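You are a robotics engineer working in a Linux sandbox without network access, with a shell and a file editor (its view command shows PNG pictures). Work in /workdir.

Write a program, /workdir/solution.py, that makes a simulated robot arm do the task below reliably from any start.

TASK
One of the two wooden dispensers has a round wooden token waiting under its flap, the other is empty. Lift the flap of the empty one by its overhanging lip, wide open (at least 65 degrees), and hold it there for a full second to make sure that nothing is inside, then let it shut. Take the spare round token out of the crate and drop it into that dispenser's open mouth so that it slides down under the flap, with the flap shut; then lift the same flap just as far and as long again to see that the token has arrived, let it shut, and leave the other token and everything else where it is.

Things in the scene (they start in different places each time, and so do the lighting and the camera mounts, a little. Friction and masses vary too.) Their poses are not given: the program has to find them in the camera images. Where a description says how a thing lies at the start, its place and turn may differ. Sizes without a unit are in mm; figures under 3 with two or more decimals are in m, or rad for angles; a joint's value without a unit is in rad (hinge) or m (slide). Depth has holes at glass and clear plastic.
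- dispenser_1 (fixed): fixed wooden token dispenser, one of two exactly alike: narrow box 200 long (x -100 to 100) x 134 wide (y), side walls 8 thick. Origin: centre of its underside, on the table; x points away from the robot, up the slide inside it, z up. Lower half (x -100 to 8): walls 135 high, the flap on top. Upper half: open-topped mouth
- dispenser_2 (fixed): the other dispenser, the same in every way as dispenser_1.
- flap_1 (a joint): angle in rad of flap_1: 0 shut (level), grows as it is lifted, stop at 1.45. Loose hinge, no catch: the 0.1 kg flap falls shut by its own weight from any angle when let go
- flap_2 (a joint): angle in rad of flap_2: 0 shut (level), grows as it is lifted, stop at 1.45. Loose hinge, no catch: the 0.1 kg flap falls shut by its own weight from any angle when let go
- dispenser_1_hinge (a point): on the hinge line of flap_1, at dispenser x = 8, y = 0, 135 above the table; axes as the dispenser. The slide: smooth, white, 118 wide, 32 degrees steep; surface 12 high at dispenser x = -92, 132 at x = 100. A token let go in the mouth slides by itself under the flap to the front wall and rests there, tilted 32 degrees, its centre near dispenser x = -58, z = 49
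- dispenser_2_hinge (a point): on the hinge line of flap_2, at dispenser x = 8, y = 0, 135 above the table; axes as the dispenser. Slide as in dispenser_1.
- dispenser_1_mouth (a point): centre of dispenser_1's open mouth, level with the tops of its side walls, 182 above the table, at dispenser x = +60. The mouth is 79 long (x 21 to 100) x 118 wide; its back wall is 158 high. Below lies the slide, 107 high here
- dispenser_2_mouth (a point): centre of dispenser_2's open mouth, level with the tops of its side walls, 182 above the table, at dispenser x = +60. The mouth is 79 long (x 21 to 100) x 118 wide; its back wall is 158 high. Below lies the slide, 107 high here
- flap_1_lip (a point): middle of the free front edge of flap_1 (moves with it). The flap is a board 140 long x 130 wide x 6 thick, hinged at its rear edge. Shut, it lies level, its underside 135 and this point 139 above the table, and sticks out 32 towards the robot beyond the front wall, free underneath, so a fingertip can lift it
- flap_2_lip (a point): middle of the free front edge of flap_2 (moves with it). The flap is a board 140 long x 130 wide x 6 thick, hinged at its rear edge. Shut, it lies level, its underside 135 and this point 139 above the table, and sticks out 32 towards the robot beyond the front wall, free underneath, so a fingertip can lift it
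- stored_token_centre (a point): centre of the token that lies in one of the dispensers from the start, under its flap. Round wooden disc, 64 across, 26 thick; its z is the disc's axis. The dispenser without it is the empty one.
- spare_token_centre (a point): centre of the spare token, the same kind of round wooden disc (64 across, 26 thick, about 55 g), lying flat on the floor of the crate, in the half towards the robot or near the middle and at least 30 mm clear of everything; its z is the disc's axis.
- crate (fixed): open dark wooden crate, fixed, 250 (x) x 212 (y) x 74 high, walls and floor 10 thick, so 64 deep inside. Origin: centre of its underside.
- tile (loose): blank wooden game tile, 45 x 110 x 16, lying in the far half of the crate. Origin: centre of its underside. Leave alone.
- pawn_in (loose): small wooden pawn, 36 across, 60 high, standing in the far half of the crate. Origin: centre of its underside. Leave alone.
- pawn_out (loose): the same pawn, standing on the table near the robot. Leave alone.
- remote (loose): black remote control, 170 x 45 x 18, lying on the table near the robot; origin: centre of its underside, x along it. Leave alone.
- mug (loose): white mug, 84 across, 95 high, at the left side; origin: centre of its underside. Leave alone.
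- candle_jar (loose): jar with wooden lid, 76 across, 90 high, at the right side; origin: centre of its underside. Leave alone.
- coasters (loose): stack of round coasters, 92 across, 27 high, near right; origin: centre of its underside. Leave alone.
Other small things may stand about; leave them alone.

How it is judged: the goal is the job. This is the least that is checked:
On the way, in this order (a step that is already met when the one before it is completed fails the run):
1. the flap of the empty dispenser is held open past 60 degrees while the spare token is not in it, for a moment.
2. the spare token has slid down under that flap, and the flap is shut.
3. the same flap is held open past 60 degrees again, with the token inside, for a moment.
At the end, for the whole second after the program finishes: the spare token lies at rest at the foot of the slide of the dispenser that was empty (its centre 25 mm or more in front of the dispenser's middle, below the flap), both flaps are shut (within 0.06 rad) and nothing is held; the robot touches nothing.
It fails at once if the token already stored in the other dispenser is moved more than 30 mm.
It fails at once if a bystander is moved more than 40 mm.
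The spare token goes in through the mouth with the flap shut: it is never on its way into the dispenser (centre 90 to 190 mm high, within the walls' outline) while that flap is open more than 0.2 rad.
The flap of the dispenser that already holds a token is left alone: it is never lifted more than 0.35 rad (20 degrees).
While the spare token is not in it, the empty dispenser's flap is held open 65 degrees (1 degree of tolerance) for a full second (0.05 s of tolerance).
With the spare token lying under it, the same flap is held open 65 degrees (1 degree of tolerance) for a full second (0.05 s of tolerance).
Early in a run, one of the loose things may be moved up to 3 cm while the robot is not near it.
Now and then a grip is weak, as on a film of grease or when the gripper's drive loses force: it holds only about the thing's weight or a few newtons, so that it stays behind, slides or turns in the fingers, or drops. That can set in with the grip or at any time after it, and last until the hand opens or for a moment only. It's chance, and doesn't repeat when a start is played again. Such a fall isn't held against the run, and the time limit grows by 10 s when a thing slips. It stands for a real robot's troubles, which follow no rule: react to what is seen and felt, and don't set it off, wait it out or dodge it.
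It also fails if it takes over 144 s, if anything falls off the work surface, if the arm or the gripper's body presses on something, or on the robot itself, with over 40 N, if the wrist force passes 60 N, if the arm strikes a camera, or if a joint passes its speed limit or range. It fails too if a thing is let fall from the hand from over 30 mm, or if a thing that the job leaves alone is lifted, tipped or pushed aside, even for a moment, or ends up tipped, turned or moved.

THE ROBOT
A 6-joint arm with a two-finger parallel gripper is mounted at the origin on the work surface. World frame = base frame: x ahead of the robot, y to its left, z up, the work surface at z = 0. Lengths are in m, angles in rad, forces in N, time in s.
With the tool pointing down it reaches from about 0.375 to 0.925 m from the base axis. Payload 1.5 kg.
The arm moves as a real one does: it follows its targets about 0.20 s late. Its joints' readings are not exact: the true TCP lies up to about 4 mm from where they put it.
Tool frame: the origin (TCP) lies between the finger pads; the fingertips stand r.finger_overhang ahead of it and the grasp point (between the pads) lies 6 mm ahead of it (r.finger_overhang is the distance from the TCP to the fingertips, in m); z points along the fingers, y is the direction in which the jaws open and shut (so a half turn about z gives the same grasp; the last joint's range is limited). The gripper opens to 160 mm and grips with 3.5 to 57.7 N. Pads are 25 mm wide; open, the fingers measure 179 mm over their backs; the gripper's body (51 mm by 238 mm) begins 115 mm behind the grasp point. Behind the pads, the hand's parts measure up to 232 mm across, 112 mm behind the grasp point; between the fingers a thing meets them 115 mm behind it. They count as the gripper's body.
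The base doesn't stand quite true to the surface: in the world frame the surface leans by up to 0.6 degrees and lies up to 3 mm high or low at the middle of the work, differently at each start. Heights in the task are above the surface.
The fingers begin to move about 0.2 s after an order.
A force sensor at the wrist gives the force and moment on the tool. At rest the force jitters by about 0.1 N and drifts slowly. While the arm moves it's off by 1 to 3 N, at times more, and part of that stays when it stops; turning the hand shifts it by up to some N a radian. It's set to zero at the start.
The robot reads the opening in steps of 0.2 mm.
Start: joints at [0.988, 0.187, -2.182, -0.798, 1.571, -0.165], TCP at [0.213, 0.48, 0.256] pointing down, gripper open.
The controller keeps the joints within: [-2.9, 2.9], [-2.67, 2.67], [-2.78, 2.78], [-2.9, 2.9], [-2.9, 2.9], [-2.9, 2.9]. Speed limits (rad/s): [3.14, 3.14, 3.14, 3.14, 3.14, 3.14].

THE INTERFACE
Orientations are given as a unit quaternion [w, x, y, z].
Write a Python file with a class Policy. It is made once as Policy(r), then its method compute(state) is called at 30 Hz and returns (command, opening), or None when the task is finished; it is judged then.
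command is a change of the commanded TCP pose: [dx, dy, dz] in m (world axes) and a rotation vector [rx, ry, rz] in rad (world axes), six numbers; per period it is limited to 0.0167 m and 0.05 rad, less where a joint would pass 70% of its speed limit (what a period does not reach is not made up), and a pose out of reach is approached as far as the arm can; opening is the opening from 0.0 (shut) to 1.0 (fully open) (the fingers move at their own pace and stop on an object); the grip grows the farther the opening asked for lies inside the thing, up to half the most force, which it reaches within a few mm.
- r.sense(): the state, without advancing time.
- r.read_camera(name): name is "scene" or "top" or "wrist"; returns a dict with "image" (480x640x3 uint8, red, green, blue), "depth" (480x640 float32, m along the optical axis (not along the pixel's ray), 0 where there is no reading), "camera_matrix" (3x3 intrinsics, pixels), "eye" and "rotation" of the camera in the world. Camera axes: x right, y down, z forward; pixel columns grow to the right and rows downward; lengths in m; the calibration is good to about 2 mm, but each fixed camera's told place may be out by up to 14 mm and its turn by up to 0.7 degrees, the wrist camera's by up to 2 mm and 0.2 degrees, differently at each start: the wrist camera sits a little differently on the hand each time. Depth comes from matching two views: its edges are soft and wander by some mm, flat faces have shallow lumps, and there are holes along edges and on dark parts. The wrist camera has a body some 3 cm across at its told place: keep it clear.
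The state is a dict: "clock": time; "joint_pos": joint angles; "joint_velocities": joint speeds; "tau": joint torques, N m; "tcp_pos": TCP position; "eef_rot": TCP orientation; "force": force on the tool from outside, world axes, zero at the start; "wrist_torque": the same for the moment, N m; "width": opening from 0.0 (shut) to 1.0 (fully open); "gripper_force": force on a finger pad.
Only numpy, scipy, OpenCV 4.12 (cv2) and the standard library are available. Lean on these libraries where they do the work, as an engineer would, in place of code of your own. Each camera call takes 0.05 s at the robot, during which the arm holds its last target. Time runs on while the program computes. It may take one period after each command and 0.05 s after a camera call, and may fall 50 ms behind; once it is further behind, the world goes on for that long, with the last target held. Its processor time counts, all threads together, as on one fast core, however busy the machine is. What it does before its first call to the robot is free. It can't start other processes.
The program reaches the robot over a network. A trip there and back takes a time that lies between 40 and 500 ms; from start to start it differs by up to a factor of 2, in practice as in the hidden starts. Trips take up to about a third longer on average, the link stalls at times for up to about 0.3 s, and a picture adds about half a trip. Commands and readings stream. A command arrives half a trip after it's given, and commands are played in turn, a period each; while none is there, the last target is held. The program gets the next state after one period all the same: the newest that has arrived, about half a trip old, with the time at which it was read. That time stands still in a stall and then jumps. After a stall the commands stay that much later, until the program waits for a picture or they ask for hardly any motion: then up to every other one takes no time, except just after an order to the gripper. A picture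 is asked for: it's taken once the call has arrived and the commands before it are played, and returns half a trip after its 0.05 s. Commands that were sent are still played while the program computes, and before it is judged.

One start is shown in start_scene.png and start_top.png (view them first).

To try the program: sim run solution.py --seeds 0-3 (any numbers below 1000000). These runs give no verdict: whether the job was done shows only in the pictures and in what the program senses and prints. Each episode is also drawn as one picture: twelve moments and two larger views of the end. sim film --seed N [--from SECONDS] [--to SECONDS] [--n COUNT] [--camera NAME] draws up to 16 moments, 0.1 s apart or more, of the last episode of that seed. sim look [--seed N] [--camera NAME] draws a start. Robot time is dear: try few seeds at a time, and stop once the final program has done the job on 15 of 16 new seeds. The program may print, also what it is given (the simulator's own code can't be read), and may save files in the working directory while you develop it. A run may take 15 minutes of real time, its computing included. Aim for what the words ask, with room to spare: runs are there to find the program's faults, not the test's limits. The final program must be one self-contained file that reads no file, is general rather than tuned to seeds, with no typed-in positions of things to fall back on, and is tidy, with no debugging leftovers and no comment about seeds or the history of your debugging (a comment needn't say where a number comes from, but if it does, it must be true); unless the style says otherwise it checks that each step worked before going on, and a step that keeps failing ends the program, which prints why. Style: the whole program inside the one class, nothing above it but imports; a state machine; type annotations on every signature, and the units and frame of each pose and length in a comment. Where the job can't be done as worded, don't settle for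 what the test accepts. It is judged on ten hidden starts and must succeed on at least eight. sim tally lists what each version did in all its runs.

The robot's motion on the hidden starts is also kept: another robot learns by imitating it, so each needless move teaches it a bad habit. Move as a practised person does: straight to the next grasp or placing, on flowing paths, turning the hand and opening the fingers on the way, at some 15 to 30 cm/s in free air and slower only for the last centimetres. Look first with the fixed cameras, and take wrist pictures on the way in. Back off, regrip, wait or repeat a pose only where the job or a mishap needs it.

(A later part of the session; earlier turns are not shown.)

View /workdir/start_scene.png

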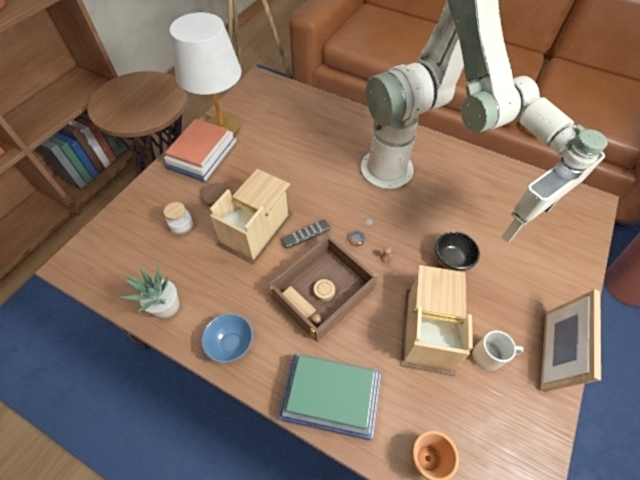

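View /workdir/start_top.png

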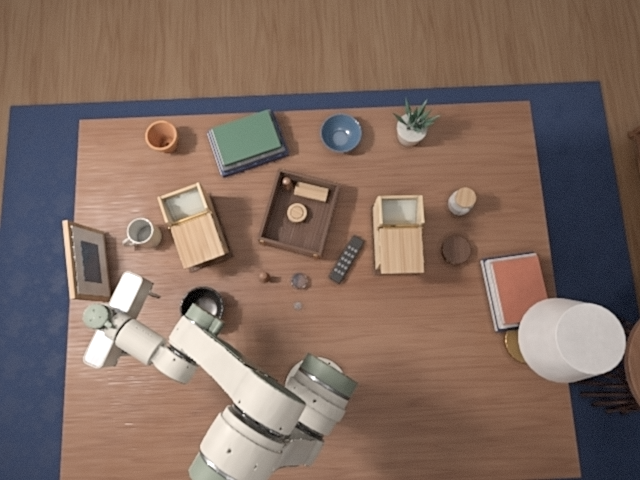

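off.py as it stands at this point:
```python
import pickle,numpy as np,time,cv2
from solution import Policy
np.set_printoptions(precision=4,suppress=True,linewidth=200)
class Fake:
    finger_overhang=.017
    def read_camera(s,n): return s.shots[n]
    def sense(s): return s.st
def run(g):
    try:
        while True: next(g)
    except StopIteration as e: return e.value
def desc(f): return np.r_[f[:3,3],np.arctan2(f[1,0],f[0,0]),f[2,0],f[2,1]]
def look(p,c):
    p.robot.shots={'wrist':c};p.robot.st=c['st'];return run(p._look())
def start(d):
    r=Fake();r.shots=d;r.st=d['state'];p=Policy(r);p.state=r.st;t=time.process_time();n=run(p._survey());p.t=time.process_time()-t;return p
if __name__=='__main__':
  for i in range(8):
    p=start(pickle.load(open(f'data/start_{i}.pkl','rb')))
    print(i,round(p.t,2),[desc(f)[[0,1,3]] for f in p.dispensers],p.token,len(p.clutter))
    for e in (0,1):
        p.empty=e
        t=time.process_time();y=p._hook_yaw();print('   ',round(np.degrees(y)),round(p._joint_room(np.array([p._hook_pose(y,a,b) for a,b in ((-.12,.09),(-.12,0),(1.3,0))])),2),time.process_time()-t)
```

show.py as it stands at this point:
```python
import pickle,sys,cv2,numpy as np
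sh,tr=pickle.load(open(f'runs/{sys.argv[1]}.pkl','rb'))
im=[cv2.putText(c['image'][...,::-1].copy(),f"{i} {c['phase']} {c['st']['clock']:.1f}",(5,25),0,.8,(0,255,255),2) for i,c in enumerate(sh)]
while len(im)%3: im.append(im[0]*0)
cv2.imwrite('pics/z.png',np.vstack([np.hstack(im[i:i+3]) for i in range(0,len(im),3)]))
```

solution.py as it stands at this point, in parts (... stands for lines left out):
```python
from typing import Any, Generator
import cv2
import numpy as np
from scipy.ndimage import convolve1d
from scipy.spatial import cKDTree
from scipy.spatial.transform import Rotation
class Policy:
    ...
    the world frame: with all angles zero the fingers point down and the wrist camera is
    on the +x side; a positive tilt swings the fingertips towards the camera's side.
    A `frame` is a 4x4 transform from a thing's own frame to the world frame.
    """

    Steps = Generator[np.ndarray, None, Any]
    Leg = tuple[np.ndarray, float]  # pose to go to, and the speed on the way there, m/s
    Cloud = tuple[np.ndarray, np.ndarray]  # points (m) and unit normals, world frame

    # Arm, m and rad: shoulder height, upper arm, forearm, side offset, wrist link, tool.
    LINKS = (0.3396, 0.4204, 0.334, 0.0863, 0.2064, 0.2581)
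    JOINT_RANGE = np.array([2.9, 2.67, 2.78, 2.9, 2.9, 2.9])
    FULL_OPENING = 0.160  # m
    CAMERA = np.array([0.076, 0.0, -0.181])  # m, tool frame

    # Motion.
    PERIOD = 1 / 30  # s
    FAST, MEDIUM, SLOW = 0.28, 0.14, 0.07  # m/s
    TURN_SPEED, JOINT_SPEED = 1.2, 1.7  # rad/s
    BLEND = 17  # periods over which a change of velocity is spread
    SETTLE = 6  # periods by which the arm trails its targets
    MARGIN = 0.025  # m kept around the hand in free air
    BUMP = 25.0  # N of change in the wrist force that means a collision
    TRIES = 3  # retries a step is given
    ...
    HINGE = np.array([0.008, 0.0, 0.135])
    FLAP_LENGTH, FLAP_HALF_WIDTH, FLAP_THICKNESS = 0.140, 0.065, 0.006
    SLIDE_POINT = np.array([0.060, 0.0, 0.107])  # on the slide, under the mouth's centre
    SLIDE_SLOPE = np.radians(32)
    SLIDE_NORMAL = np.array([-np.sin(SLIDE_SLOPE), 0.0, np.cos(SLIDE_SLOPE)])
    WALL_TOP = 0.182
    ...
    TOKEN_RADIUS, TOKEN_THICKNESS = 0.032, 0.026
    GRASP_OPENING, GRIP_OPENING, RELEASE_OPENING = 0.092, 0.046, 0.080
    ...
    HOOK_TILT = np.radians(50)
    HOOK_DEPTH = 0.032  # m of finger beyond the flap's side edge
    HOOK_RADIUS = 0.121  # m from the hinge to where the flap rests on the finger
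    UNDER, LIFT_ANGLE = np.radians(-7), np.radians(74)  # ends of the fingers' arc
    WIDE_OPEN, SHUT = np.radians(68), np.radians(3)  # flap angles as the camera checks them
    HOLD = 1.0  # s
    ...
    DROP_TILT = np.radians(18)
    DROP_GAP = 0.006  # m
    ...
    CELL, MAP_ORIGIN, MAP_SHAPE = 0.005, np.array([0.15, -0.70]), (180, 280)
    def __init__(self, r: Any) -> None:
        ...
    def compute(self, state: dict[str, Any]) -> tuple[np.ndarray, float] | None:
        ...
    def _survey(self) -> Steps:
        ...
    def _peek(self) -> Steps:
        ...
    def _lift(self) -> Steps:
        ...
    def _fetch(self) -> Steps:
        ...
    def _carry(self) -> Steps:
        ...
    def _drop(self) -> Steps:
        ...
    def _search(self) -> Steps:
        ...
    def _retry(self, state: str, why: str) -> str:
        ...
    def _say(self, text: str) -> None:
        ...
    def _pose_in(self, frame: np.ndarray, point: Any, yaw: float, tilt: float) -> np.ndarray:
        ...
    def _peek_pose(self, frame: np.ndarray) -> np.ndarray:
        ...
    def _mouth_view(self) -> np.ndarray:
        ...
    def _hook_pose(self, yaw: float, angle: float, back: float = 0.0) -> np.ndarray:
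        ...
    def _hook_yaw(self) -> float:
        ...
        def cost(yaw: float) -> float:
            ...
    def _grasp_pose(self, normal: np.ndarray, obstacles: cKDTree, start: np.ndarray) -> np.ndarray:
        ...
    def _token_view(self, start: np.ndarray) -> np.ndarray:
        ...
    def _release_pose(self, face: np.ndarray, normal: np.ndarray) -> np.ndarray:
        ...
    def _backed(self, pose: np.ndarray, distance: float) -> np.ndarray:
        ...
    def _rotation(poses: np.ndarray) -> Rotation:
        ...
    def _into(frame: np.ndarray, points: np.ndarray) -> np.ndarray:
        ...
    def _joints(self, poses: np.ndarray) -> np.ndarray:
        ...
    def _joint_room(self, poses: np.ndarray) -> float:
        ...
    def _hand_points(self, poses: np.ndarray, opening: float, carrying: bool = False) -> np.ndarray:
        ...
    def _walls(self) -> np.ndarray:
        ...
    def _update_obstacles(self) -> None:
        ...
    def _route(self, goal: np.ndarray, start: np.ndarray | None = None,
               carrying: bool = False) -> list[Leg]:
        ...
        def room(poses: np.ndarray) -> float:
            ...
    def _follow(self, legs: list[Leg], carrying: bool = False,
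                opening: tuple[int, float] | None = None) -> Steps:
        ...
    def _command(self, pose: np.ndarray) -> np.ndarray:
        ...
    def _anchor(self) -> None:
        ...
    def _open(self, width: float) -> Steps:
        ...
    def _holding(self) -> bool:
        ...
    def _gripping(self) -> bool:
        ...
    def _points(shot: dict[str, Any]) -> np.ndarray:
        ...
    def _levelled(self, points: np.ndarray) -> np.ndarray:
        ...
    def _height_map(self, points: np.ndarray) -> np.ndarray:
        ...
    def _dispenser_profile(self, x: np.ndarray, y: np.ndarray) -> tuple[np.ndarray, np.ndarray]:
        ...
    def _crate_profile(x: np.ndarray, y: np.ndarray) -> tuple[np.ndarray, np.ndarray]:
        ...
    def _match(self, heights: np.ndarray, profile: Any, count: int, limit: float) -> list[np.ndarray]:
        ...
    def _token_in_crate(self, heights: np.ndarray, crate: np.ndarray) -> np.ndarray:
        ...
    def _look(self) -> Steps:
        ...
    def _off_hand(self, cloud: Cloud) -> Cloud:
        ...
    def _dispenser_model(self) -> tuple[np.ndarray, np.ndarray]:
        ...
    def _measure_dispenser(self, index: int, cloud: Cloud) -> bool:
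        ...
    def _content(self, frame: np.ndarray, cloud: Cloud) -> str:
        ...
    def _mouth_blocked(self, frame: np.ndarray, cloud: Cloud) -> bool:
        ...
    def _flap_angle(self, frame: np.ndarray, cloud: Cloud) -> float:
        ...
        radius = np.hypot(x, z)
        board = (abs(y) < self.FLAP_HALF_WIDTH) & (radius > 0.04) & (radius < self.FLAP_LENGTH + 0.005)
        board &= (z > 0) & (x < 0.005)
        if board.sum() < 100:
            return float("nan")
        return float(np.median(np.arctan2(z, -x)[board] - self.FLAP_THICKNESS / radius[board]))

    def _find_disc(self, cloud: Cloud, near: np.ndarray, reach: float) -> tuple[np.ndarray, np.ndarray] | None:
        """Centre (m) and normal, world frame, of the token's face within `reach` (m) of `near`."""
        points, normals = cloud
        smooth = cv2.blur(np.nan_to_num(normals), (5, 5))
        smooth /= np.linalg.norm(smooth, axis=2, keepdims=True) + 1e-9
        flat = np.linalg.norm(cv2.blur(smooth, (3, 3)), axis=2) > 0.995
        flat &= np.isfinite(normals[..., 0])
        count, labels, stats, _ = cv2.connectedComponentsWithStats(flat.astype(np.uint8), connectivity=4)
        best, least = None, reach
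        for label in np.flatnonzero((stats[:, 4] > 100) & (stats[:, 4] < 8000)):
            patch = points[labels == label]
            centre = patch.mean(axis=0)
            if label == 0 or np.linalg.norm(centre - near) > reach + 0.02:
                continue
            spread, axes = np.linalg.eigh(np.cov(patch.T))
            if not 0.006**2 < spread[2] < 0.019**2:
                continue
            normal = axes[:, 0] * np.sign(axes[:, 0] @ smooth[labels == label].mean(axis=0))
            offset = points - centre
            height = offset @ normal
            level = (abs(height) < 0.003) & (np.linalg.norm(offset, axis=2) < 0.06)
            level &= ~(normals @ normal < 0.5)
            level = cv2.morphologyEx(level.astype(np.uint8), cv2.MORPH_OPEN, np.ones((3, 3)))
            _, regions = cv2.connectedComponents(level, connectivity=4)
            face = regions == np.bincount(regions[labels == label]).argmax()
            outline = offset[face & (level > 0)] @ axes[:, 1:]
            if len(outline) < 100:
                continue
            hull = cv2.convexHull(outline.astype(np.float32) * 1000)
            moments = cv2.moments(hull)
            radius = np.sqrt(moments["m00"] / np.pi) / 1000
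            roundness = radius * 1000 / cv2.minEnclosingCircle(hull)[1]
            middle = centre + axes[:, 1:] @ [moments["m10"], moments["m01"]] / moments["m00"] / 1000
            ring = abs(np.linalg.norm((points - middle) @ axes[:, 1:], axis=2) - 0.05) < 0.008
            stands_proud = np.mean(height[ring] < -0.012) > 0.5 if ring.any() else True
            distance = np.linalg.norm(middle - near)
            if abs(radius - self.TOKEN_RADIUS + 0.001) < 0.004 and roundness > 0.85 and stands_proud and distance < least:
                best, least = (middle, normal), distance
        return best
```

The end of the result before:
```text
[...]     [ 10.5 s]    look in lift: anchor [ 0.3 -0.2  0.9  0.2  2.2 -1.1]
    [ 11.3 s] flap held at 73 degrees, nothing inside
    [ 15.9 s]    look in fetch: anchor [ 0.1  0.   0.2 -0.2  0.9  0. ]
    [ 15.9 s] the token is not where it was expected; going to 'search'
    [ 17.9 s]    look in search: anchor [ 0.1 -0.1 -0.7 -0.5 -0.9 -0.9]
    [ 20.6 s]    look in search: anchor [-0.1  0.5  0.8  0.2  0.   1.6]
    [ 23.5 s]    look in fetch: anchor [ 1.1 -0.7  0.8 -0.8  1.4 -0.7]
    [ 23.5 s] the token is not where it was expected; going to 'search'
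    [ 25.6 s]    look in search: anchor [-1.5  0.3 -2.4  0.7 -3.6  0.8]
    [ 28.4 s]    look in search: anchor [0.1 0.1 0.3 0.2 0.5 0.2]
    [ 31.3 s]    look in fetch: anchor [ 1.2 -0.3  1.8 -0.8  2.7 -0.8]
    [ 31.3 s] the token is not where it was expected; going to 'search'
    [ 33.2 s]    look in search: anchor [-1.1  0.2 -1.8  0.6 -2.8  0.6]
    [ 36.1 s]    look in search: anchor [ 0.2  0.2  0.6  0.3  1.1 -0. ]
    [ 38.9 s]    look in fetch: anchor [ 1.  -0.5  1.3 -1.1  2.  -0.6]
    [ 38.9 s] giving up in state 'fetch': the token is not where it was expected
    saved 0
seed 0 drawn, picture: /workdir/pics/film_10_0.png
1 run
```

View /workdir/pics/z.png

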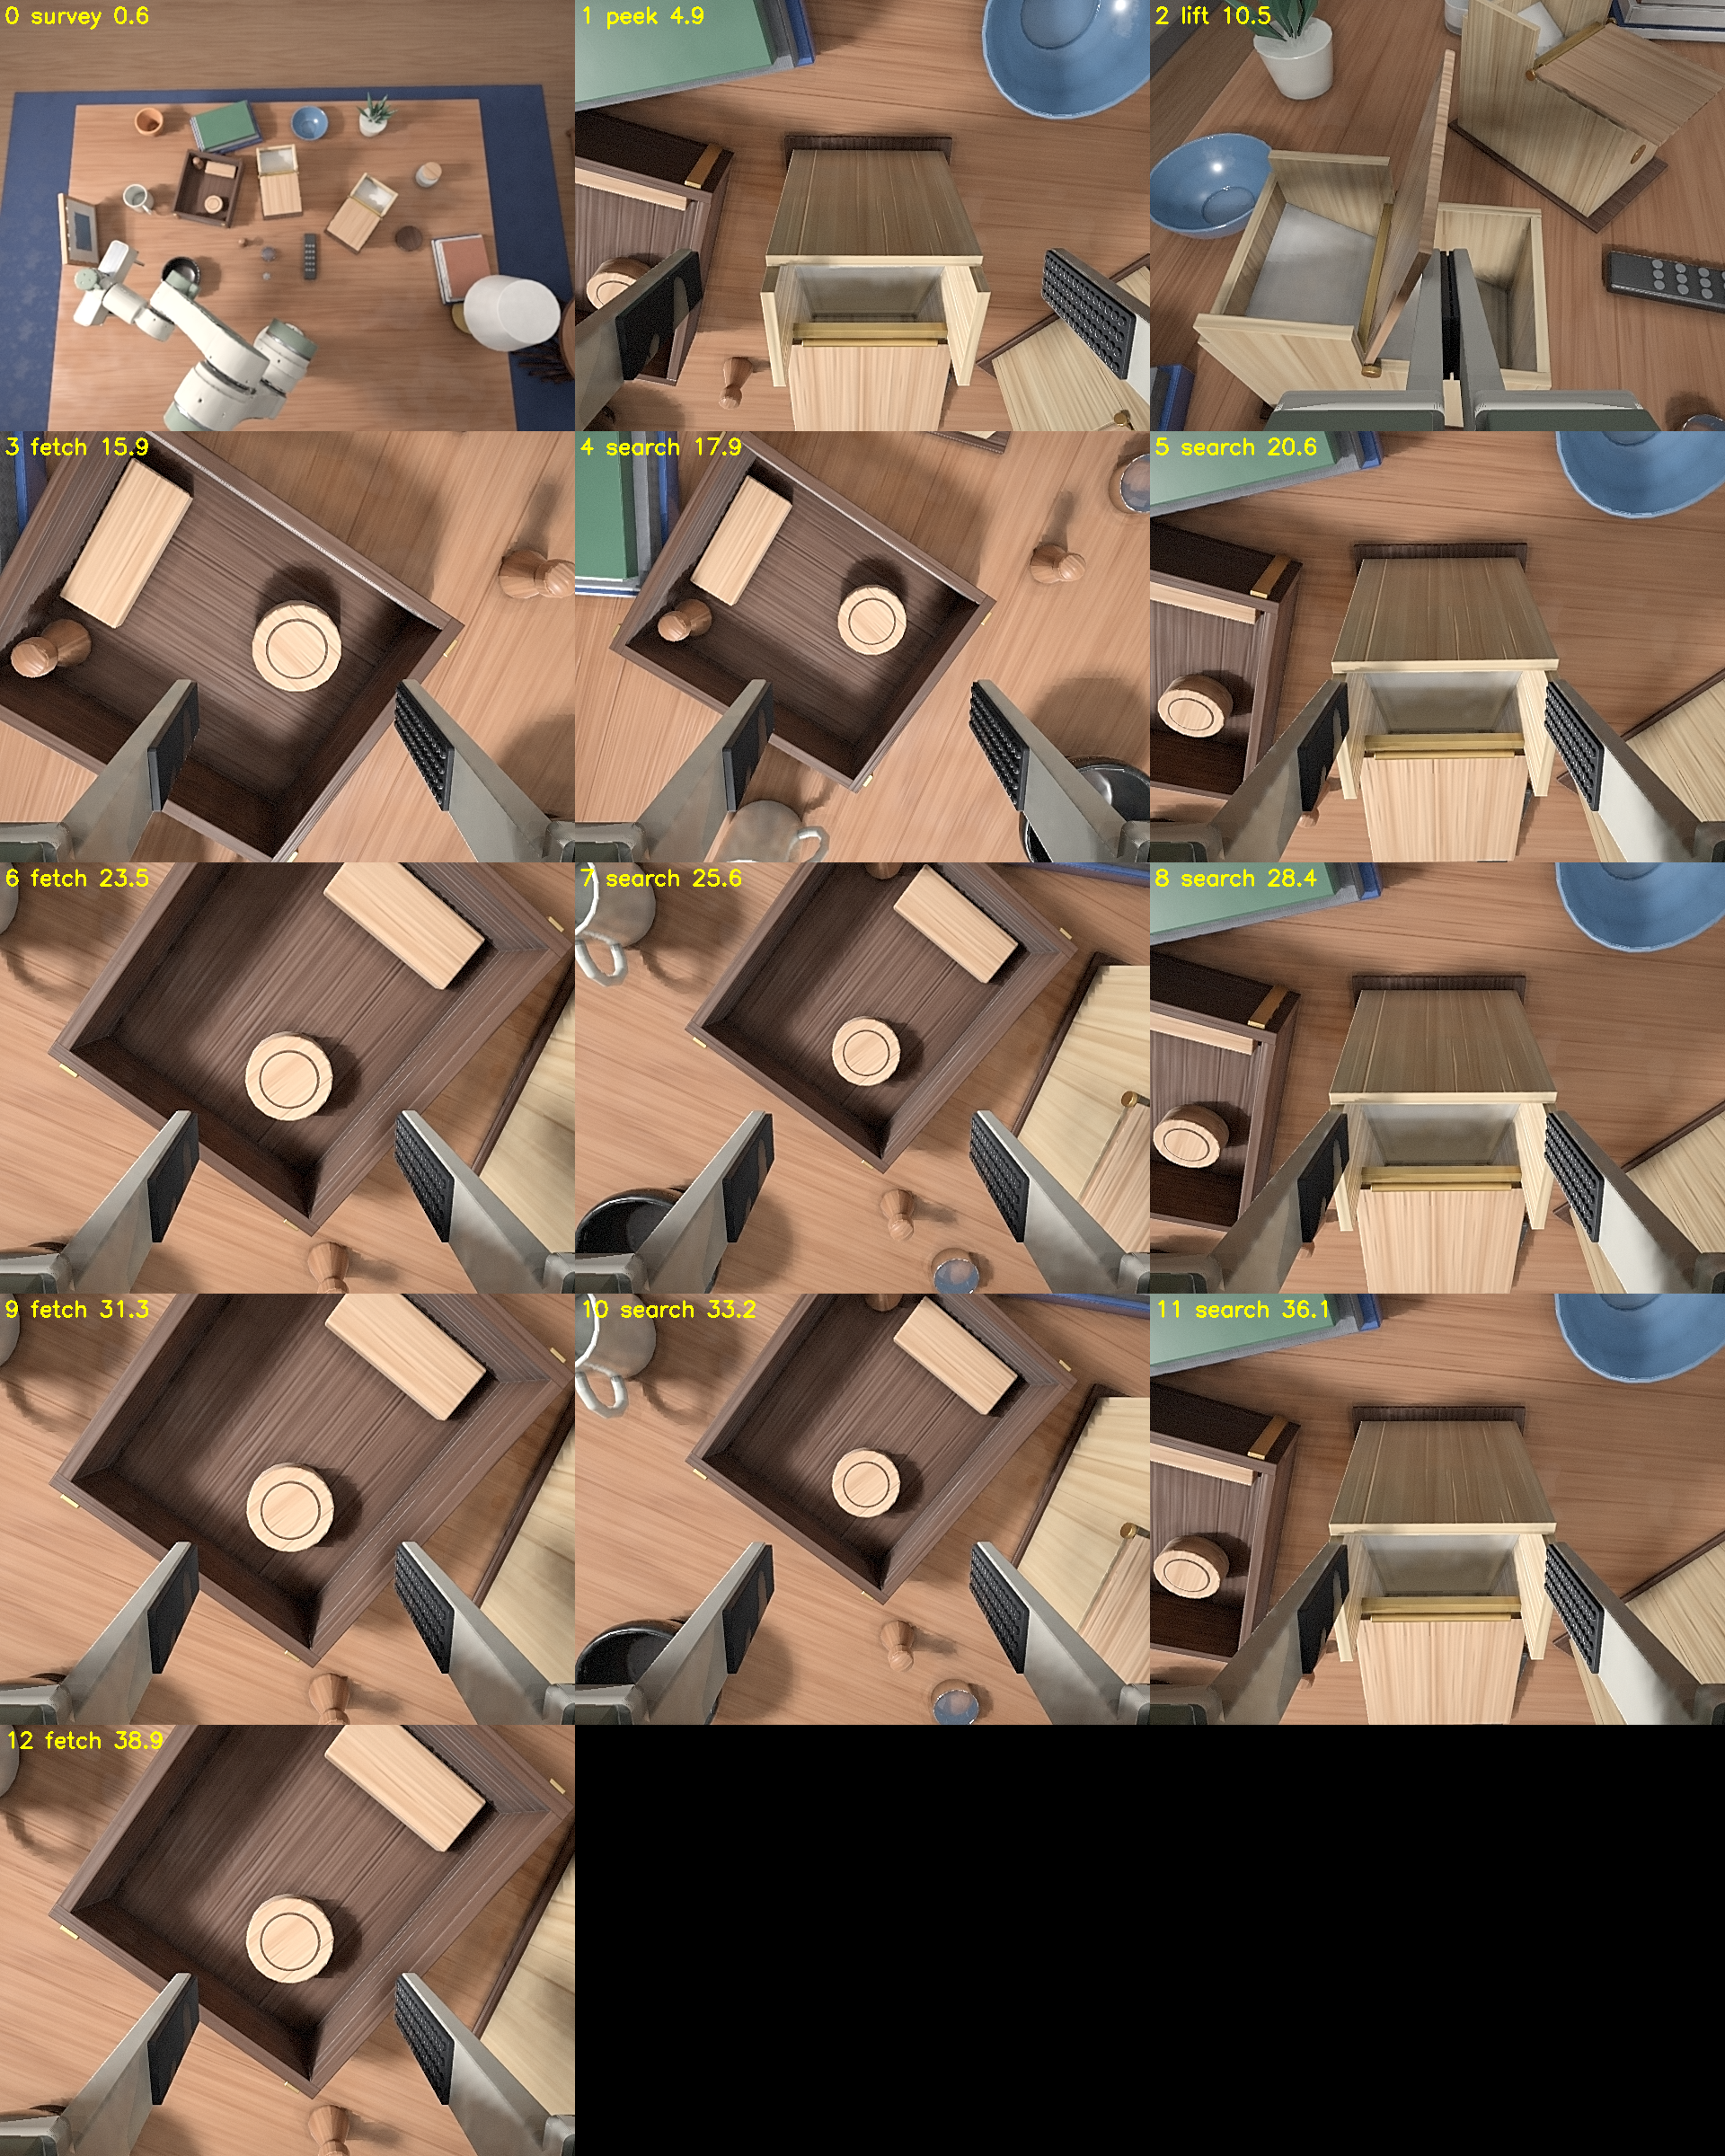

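```bash
cd /workdir; cat > d1.py <<'E'
from off import *
sh,tr=pickle.load(open('runs/0.pkl','rb'))
p=Policy(Fake());out=[]
for i in (3,4,6):
    pts,n=look(p,sh[i])
    smooth = cv2.blur(np.nan_to_num(n), (5, 5));smooth /= np.linalg.norm(smooth, axis=2, keepdims=True) + 1e-9
    flat = np.linalg.norm(cv2.blur(smooth, (3, 3)), axis=2) > 0.995
    h=cv2.applyColorMap(np.clip(np.nan_to_num(pts[...,2])/.06*255,0,255).astype(np.uint8),cv2.COLORMAP_TURBO)
    out.append(np.hstack([h,(np.nan_to_num(n)*127+128).astype(np.uint8),np.dstack([(flat&np.isfinite(n[...,0]))*255]*3).astype(np.uint8)]))
cv2.imwrite('pics/z.png',cv2.resize(np.vstack(out),None,fx=1.6,fy=1.6))
E
python3 d1.py
```

View /workdir/pics/z.png

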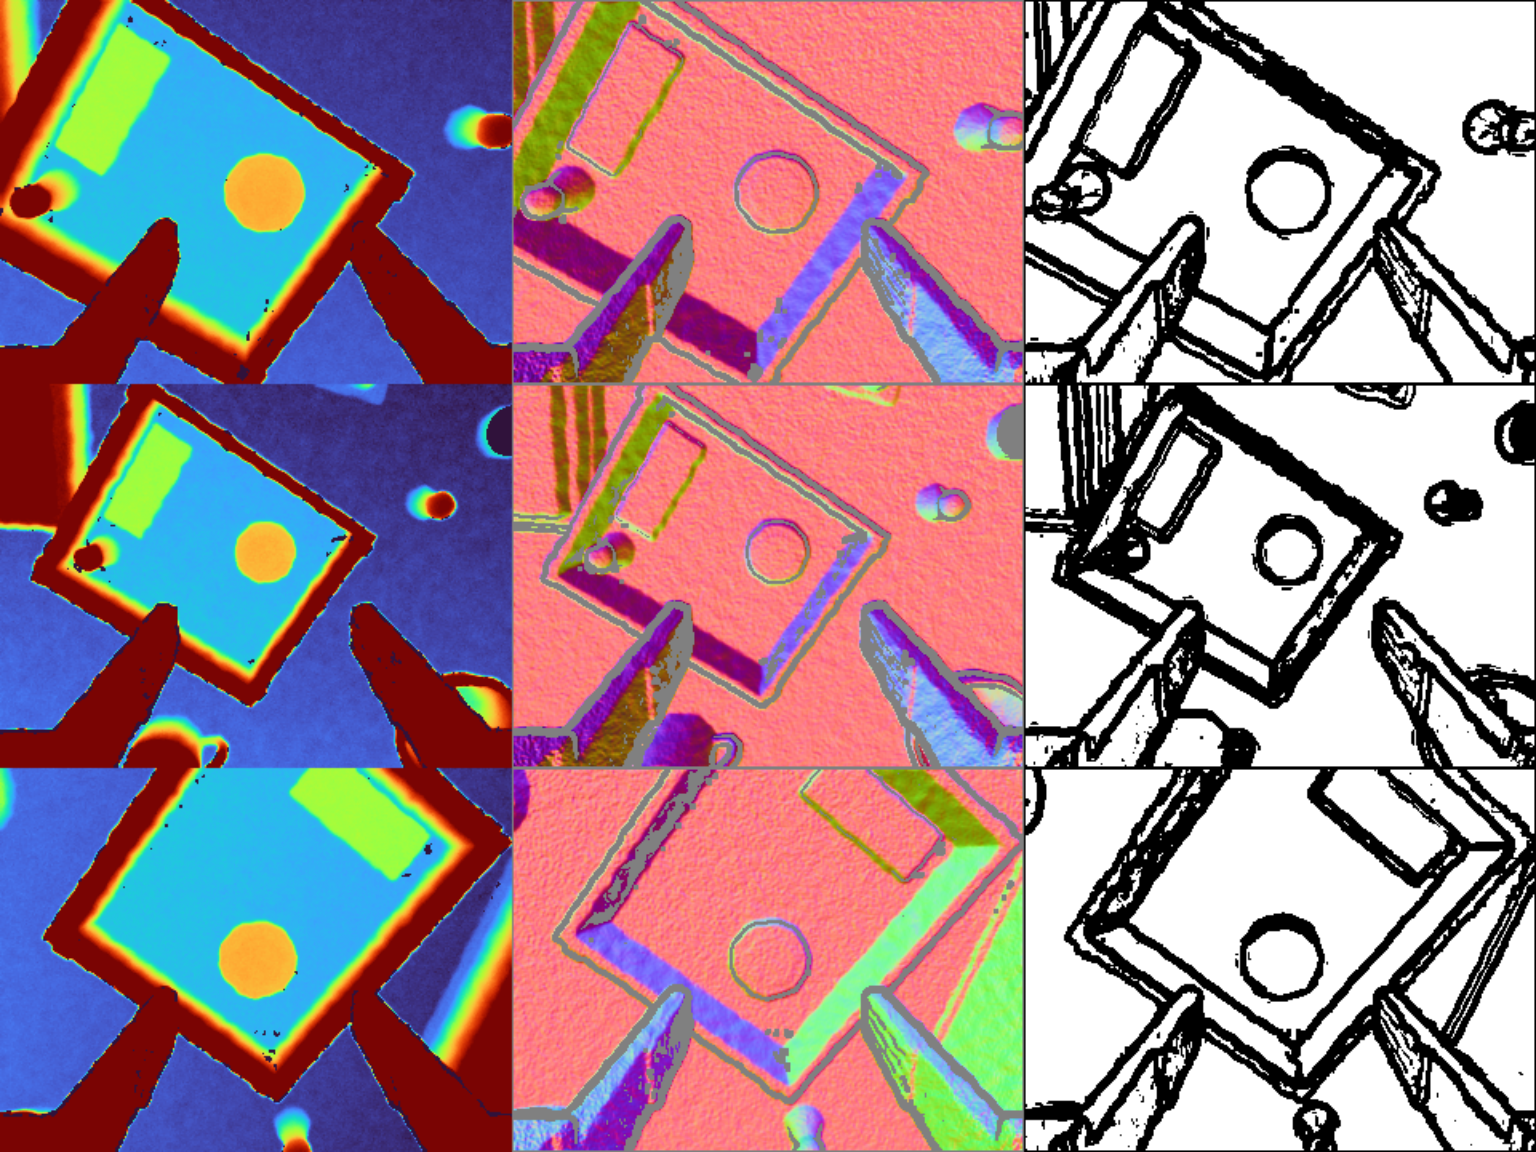

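```bash
cd /workdir; sed 's/^            distance = np.linalg.norm(middle - near)/            print("     ",label,radius,roundness,stands_proud,middle,normal,np.sqrt(spread))\n&/' solution.py > sol_p.py; cat > d2.py <<'E'
from off import *
from sol_p import Policy
sh,tr=pickle.load(open('runs/0.pkl','rb'))
p=Policy(Fake())
for i in (3,4,5,6):
    print(i,p._find_disc(look(p,sh[i]),np.array([.528,.247,.04]),.07))
E
python3 d2.py
```

```text
      90 0.029887892807239122 0.9577452527095371 False [0.5281 0.2465 0.0411] [-0.002  -0.0113  0.9999] [0.0005 0.0136 0.0142]
3 None
      105 0.028742676411601883 0.9656913290121001 False [0.5279 0.2464 0.0406] [-0.0101 -0.0047  0.9999] [0.0005 0.0128 0.013 ]
      115 0.04308136633575297 0.7938137609528042 False [0.4649 0.2461 0.0477] [ 0.978  -0.2085 -0.0031] [0.0006 0.01   0.0184]
4 None
      54 0.0160624857526751 0.6922887399448268 False [0.5478 0.227  0.0284] [ 0.6809 -0.616  -0.396 ] [0.0027 0.004  0.0131]
      62 0.029909593092979362 0.935465768630848 True [0.529  0.2461 0.0442] [ 0.0011 -0.0068  1.    ] [0.0007 0.0128 0.0141]
5 (array([0.529 , 0.2461, 0.0442]), array([ 0.0011, -0.0068,  1.    ]))
      101 0.029834422435031288 0.9548547352732372 False [0.5279 0.2447 0.041 ] [ 0.001  -0.0158  0.9999] [0.0005 0.0133 0.0144]
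6 None
```

```bash
cd /workdir; python3 - <<'E'
s=open('solution.py').read()
a=s.index("    def _find_disc(")
s=s[:a]+'''    def _find_disc(self, cloud: Cloud, near: np.ndarray, reach: float) -> Disc | None:
        """The face of the token, if one is in sight within `reach` (m) of `near` (m, world)."""
        points, normals = cloud
        smooth = cv2.blur(np.nan_to_num(normals), (5, 5))
        smooth /= np.linalg.norm(smooth, axis=2, keepdims=True) + 1e-9
        flat = np.linalg.norm(cv2.blur(smooth, (3, 3)), axis=2) > 0.995
        flat &= np.isfinite(normals[..., 0])
        _, labels, stats, _ = cv2.connectedComponentsWithStats(flat.astype(np.uint8), connectivity=4)
        areas = stats[1:, cv2.CC_STAT_AREA]
        discs = []
        for label in 1 + np.flatnonzero((areas > 100) & (areas < 10000)):
            patch = labels == label
            if np.linalg.norm(points[patch].mean(axis=0) - near) < reach:
                discs.append(self._as_disc(cloud, patch))
        return min((disc for disc in discs if disc is not None),
                   key=lambda disc: np.linalg.norm(disc[0] - near), default=None)

    def _as_disc(self, cloud: Cloud, patch: np.ndarray) -> Disc | None:
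        """Grow a flat patch of pixels to its rim; None unless it is a raised, token-sized disc."""
        points, normals = cloud
        centre = points[patch].mean(axis=0)
        spread, axes = np.linalg.eigh(np.cov(points[patch].T))
        if not 0.006**2 < spread[1] <= spread[2] < 0.019**2:
            return None
        normal = axes[:, 0] * np.sign(axes[:, 0] @ normals[patch].mean(axis=0))
        height, planar = (points - centre) @ normal, (points - centre) @ axes[:, 1:]
        level = (abs(height) < 0.003) & ~(normals @ normal < 0.5)
        level = cv2.morphologyEx(level.astype(np.uint8), cv2.MORPH_OPEN, np.ones((3, 3)))
        _, regions = cv2.connectedComponents(level, connectivity=4)
        region = np.bincount(regions[patch]).argmax()
        if region == 0:
            return None
        hull = cv2.convexHull(planar[regions == region].astype(np.float32) * 1000)  # mm
        moments = cv2.moments(hull)
        radius = np.sqrt(moments["m00"] / np.pi) / 1000
        middle = np.array([moments["m10"], moments["m01"]]) / moments["m00"] / 1000
        ring = (abs(np.linalg.norm(planar - middle, axis=2) - 0.05) < 0.008) & (height < 0.008)
        # Soft depth edges take about 2 mm off the radius.
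        token_sized = abs(radius + 0.002 - self.TOKEN_RADIUS) < 0.004
        is_round = radius > 0.85 * cv2.minEnclosingCircle(hull)[1] / 1000
        raised = np.sum(height[ring] < -0.012) >= 0.4 * ring.sum()
        return (centre + axes[:, 1:] @ middle, normal) if token_sized and is_round and raised else None
'''
s=s.replace("    Cloud = tuple[np.ndarray, np.ndarray]  # points (m) and unit normals, world frame\n","    Cloud = tuple[np.ndarray, np.ndarray]  # points (m) and unit normals, world frame\n    Disc = tuple[np.ndarray, np.ndarray]  # centre (m) and unit normal of a face, world frame\n")
open('solution.py','w').write(s)
E
sed -i '/sol_p/d' d2.py; python3 d2.py; cat solution.py dbg_tail.py > dbg.py; sim run dbg.py --seeds 1 --film; python3 show.py 1
```

View /workdir/pics/z.png

```text
3 (array([0.5281, 0.2465, 0.0411]), array([-0.002 , -0.0113,  0.9999]))
4 (array([0.5279, 0.2464, 0.0406]), array([-0.0101, -0.0047,  0.9999]))
5 (array([0.529 , 0.2461, 0.0442]), array([ 0.0011, -0.0068,  1.    ]))
6 (array([0.5279, 0.2447, 0.041 ]), array([ 0.001 , -0.0158,  0.9999]))
seed 1: ran (41.23 s, 0.33 s of it while the program computed)
  peaks (forces smoothed over 0.04 s; joint_speed as a share of its limit): {'wrist_N': 4.44, 'joint_speed': 0.54}
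  printed:
    [  0.4 s]    look in survey: anchor [ 2.121e+02  4.786e+02  2.543e+02  1.153e+03 -5.700e+00  1.100e+00]
    [  4.3 s]    look in peek: anchor [ 0.3  1.8  1.2  0.9  5.5 -0.7]
    [  4.3 s]    disp 0 True shift [ -7.1 -23.9  -0.2] yaw 21.0
    [  4.3 s] token seen down the slide: the empty one is at (0.54, -0.28)
    [  4.3 s]    hook 65
    [  7.3 s]    look in lift: anchor [ 0.9  0.1  0.2  0.3 -1.  -0.1]
    [  7.3 s]    disp 1 True shift [1.  6.1 1.3] yaw -1.9
    [ 11.6 s]    look in lift: anchor [-0.6 -0.7 -0.3 -2.8  1.5  2.1]
    [ 12.4 s] flap held at 70 degrees, nothing inside
    [ 18.5 s]    look in fetch: anchor [ 0.5 -0.6  0.7 -0.4  0.5 -0.3]
    [ 25.8 s]    look in drop: anchor [-0.   1.5 -0.4  2.1 -0.8 -0.1]
    [ 25.8 s]    disp 1 True shift [-0.3  1.2 -0.5] yaw -1.8
    [ 25.8 s]    in hand [ 1.2 -2.9 -5. ] [ 0.01  0.   -1.  ]
    [ 30.2 s]    look in drop: anchor [ 0.1 -0.7 -0.7 -0.9 -0.5  0.5]
    [ 30.2 s] token let go and gone down the slide
    [ 30.2 s]    hook 65
    [ 35.2 s]    look in lift: anchor [-0.6 -0.1  0.4 -1.2  0.7  0.6]
    [ 36.1 s] flap held at 71 degrees, token inside
    [ 39.7 s]    look in lift: anchor [ 0.4  0.4 -0.1  0.8  0.2 -0.2]
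    [ 39.7 s] done: the token has arrived and the flap is shut
    saved 1
seed 1 drawn, picture: /workdir/pics/film_11_1.png
1 run
```

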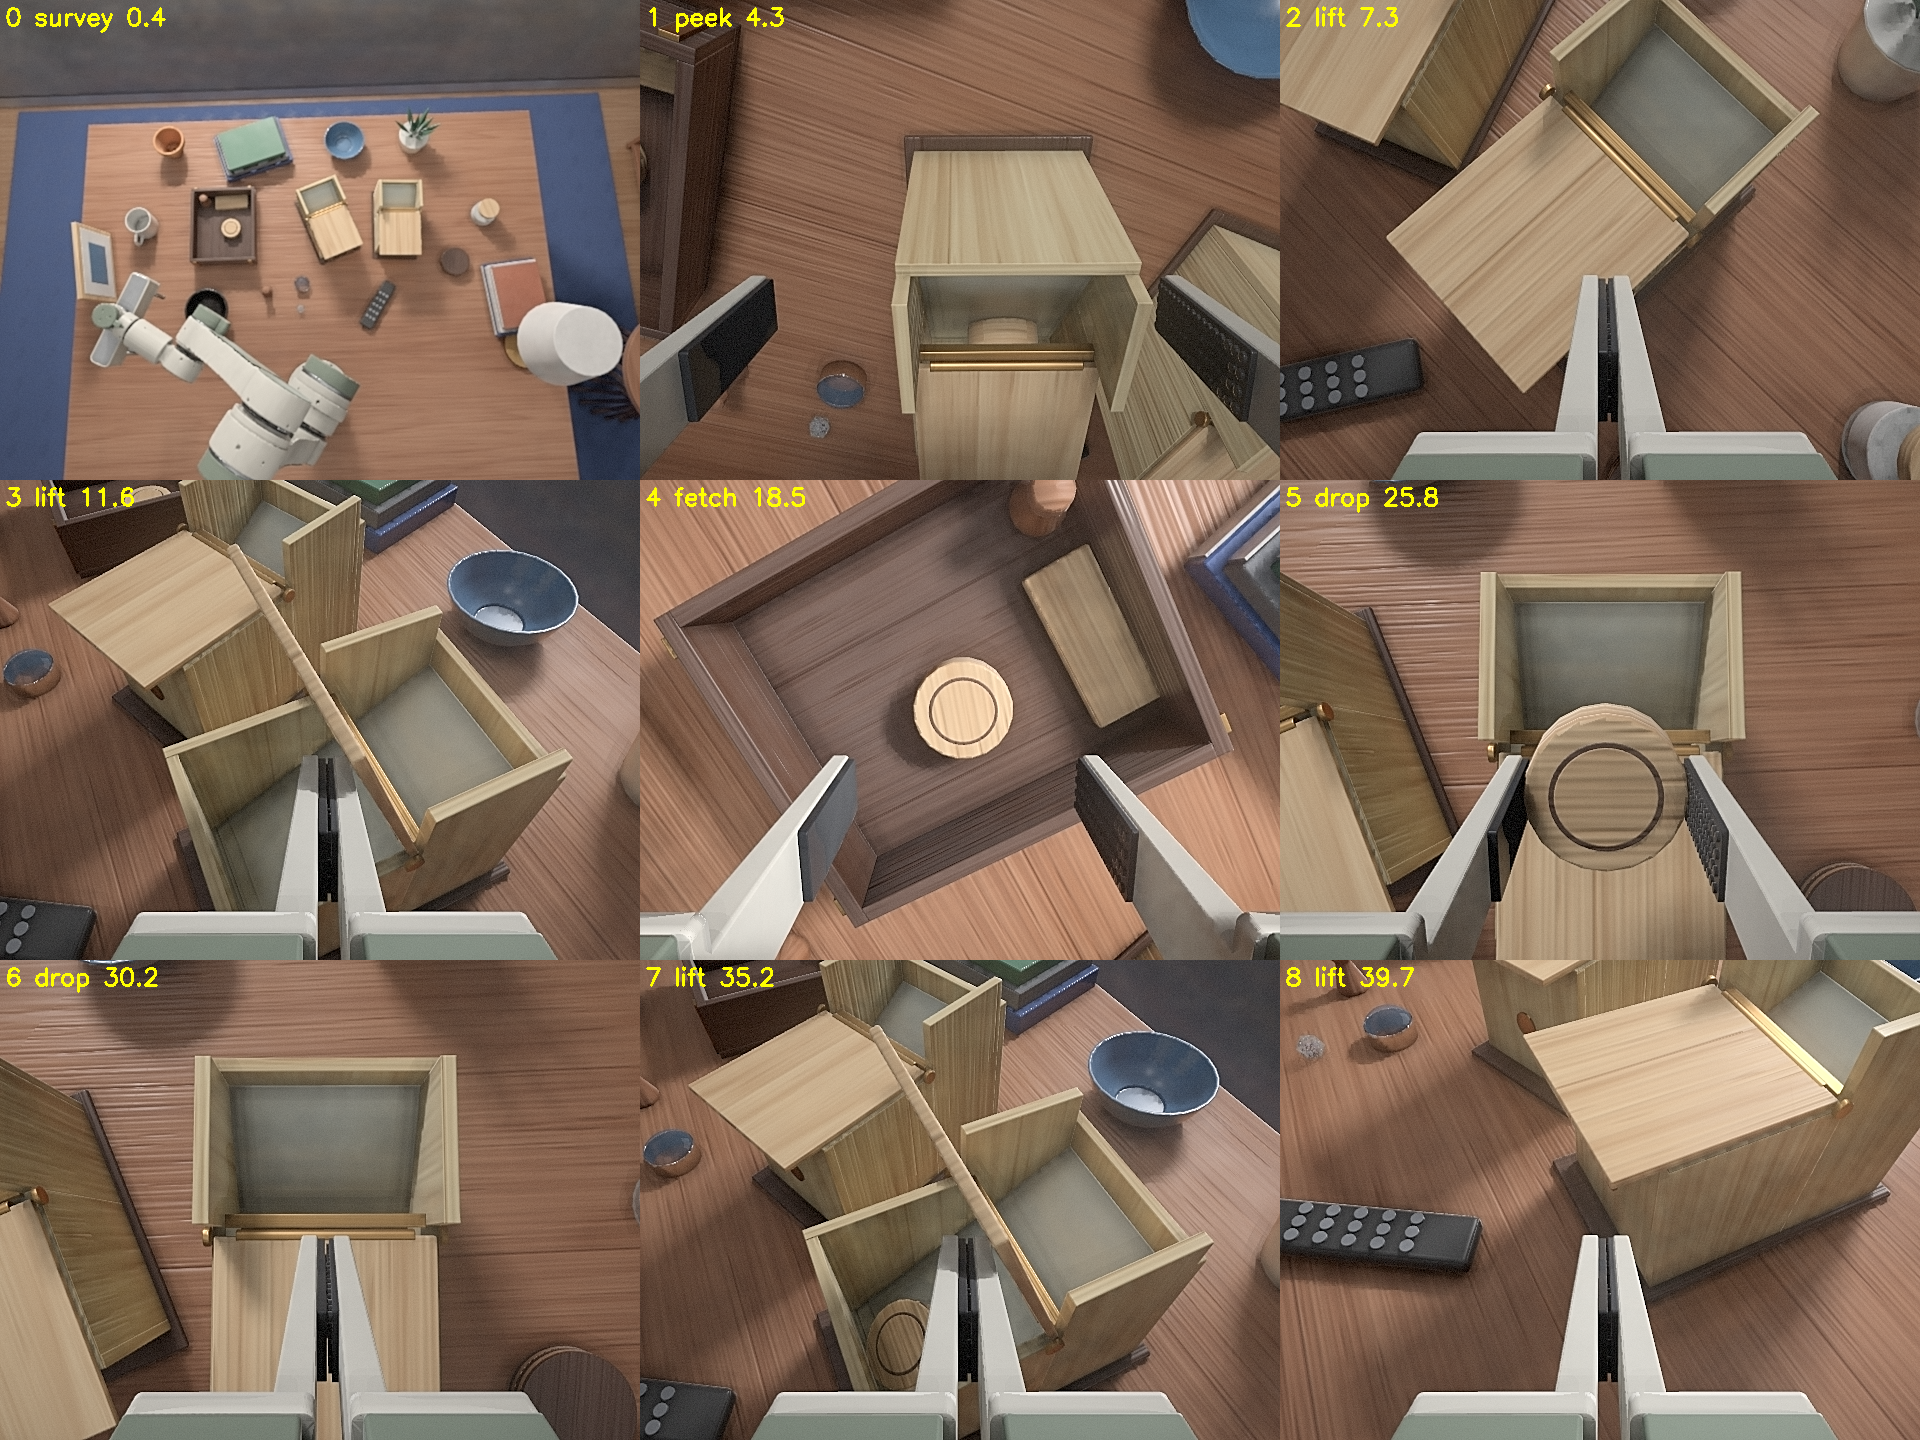

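```bash
cd /workdir; cat > prof.py <<'E'
import pickle,sys,cv2,numpy as np
from scipy.spatial.transform import Rotation as R
sh,tr=pickle.load(open(f'runs/{sys.argv[1]}.pkl','rb'))
t=np.array([s['clock'] for s,*_ in tr]);t,k=np.unique(t,return_index=True);S=[tr[i][0] for i in k]
P=np.array([s['tcp_pos'] for s in S]);v=np.r_[0,np.linalg.norm(np.diff(P,axis=0),axis=1)/np.diff(t)]
Q=R.from_quat([s['eef_rot'] for s in S],scalar_first=True);w=np.r_[0,(Q[1:]*Q[:-1].inv()).magnitude()/np.diff(t)]
im=np.full((1000,1800,3),255,np.uint8);sx=1780/t[-1]
for j,(y,m,n) in enumerate([(v,.35,'v .35'),(w,1.5,'w 1.5'),(P[:,2],.35,'z .35'),([np.linalg.norm(s['force']) for s in S],20,'F 20'),([s['width'] for s in S],1,'width')]):
    cv2.polylines(im,[np.c_[t*sx,j*200+195-np.array(y)/m*190].astype(np.int32)],False,(200,0,0),1);cv2.putText(im,n,(5,j*200+20),0,.6,(0,0,0));cv2.line(im,(0,j*200+195),(1800,j*200+195),(0,0,0))
for x in range(0,int(t[-1]),2): cv2.putText(im,str(x),(int(x*sx),999),0,.4,(0,0,0))
for c in sh: cv2.line(im,(int(c['st']['clock']*sx),0),(int(c['st']['clock']*sx),1000),(0,0,255))
cv2.imwrite('pics/p.png',im);print(max(s['gripper_force'] for s in S))
E
python3 prof.py 1
```

View /workdir/pics/p.png

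View /workdir/pics/film_11_1.png

```text
28.850828111171722
```

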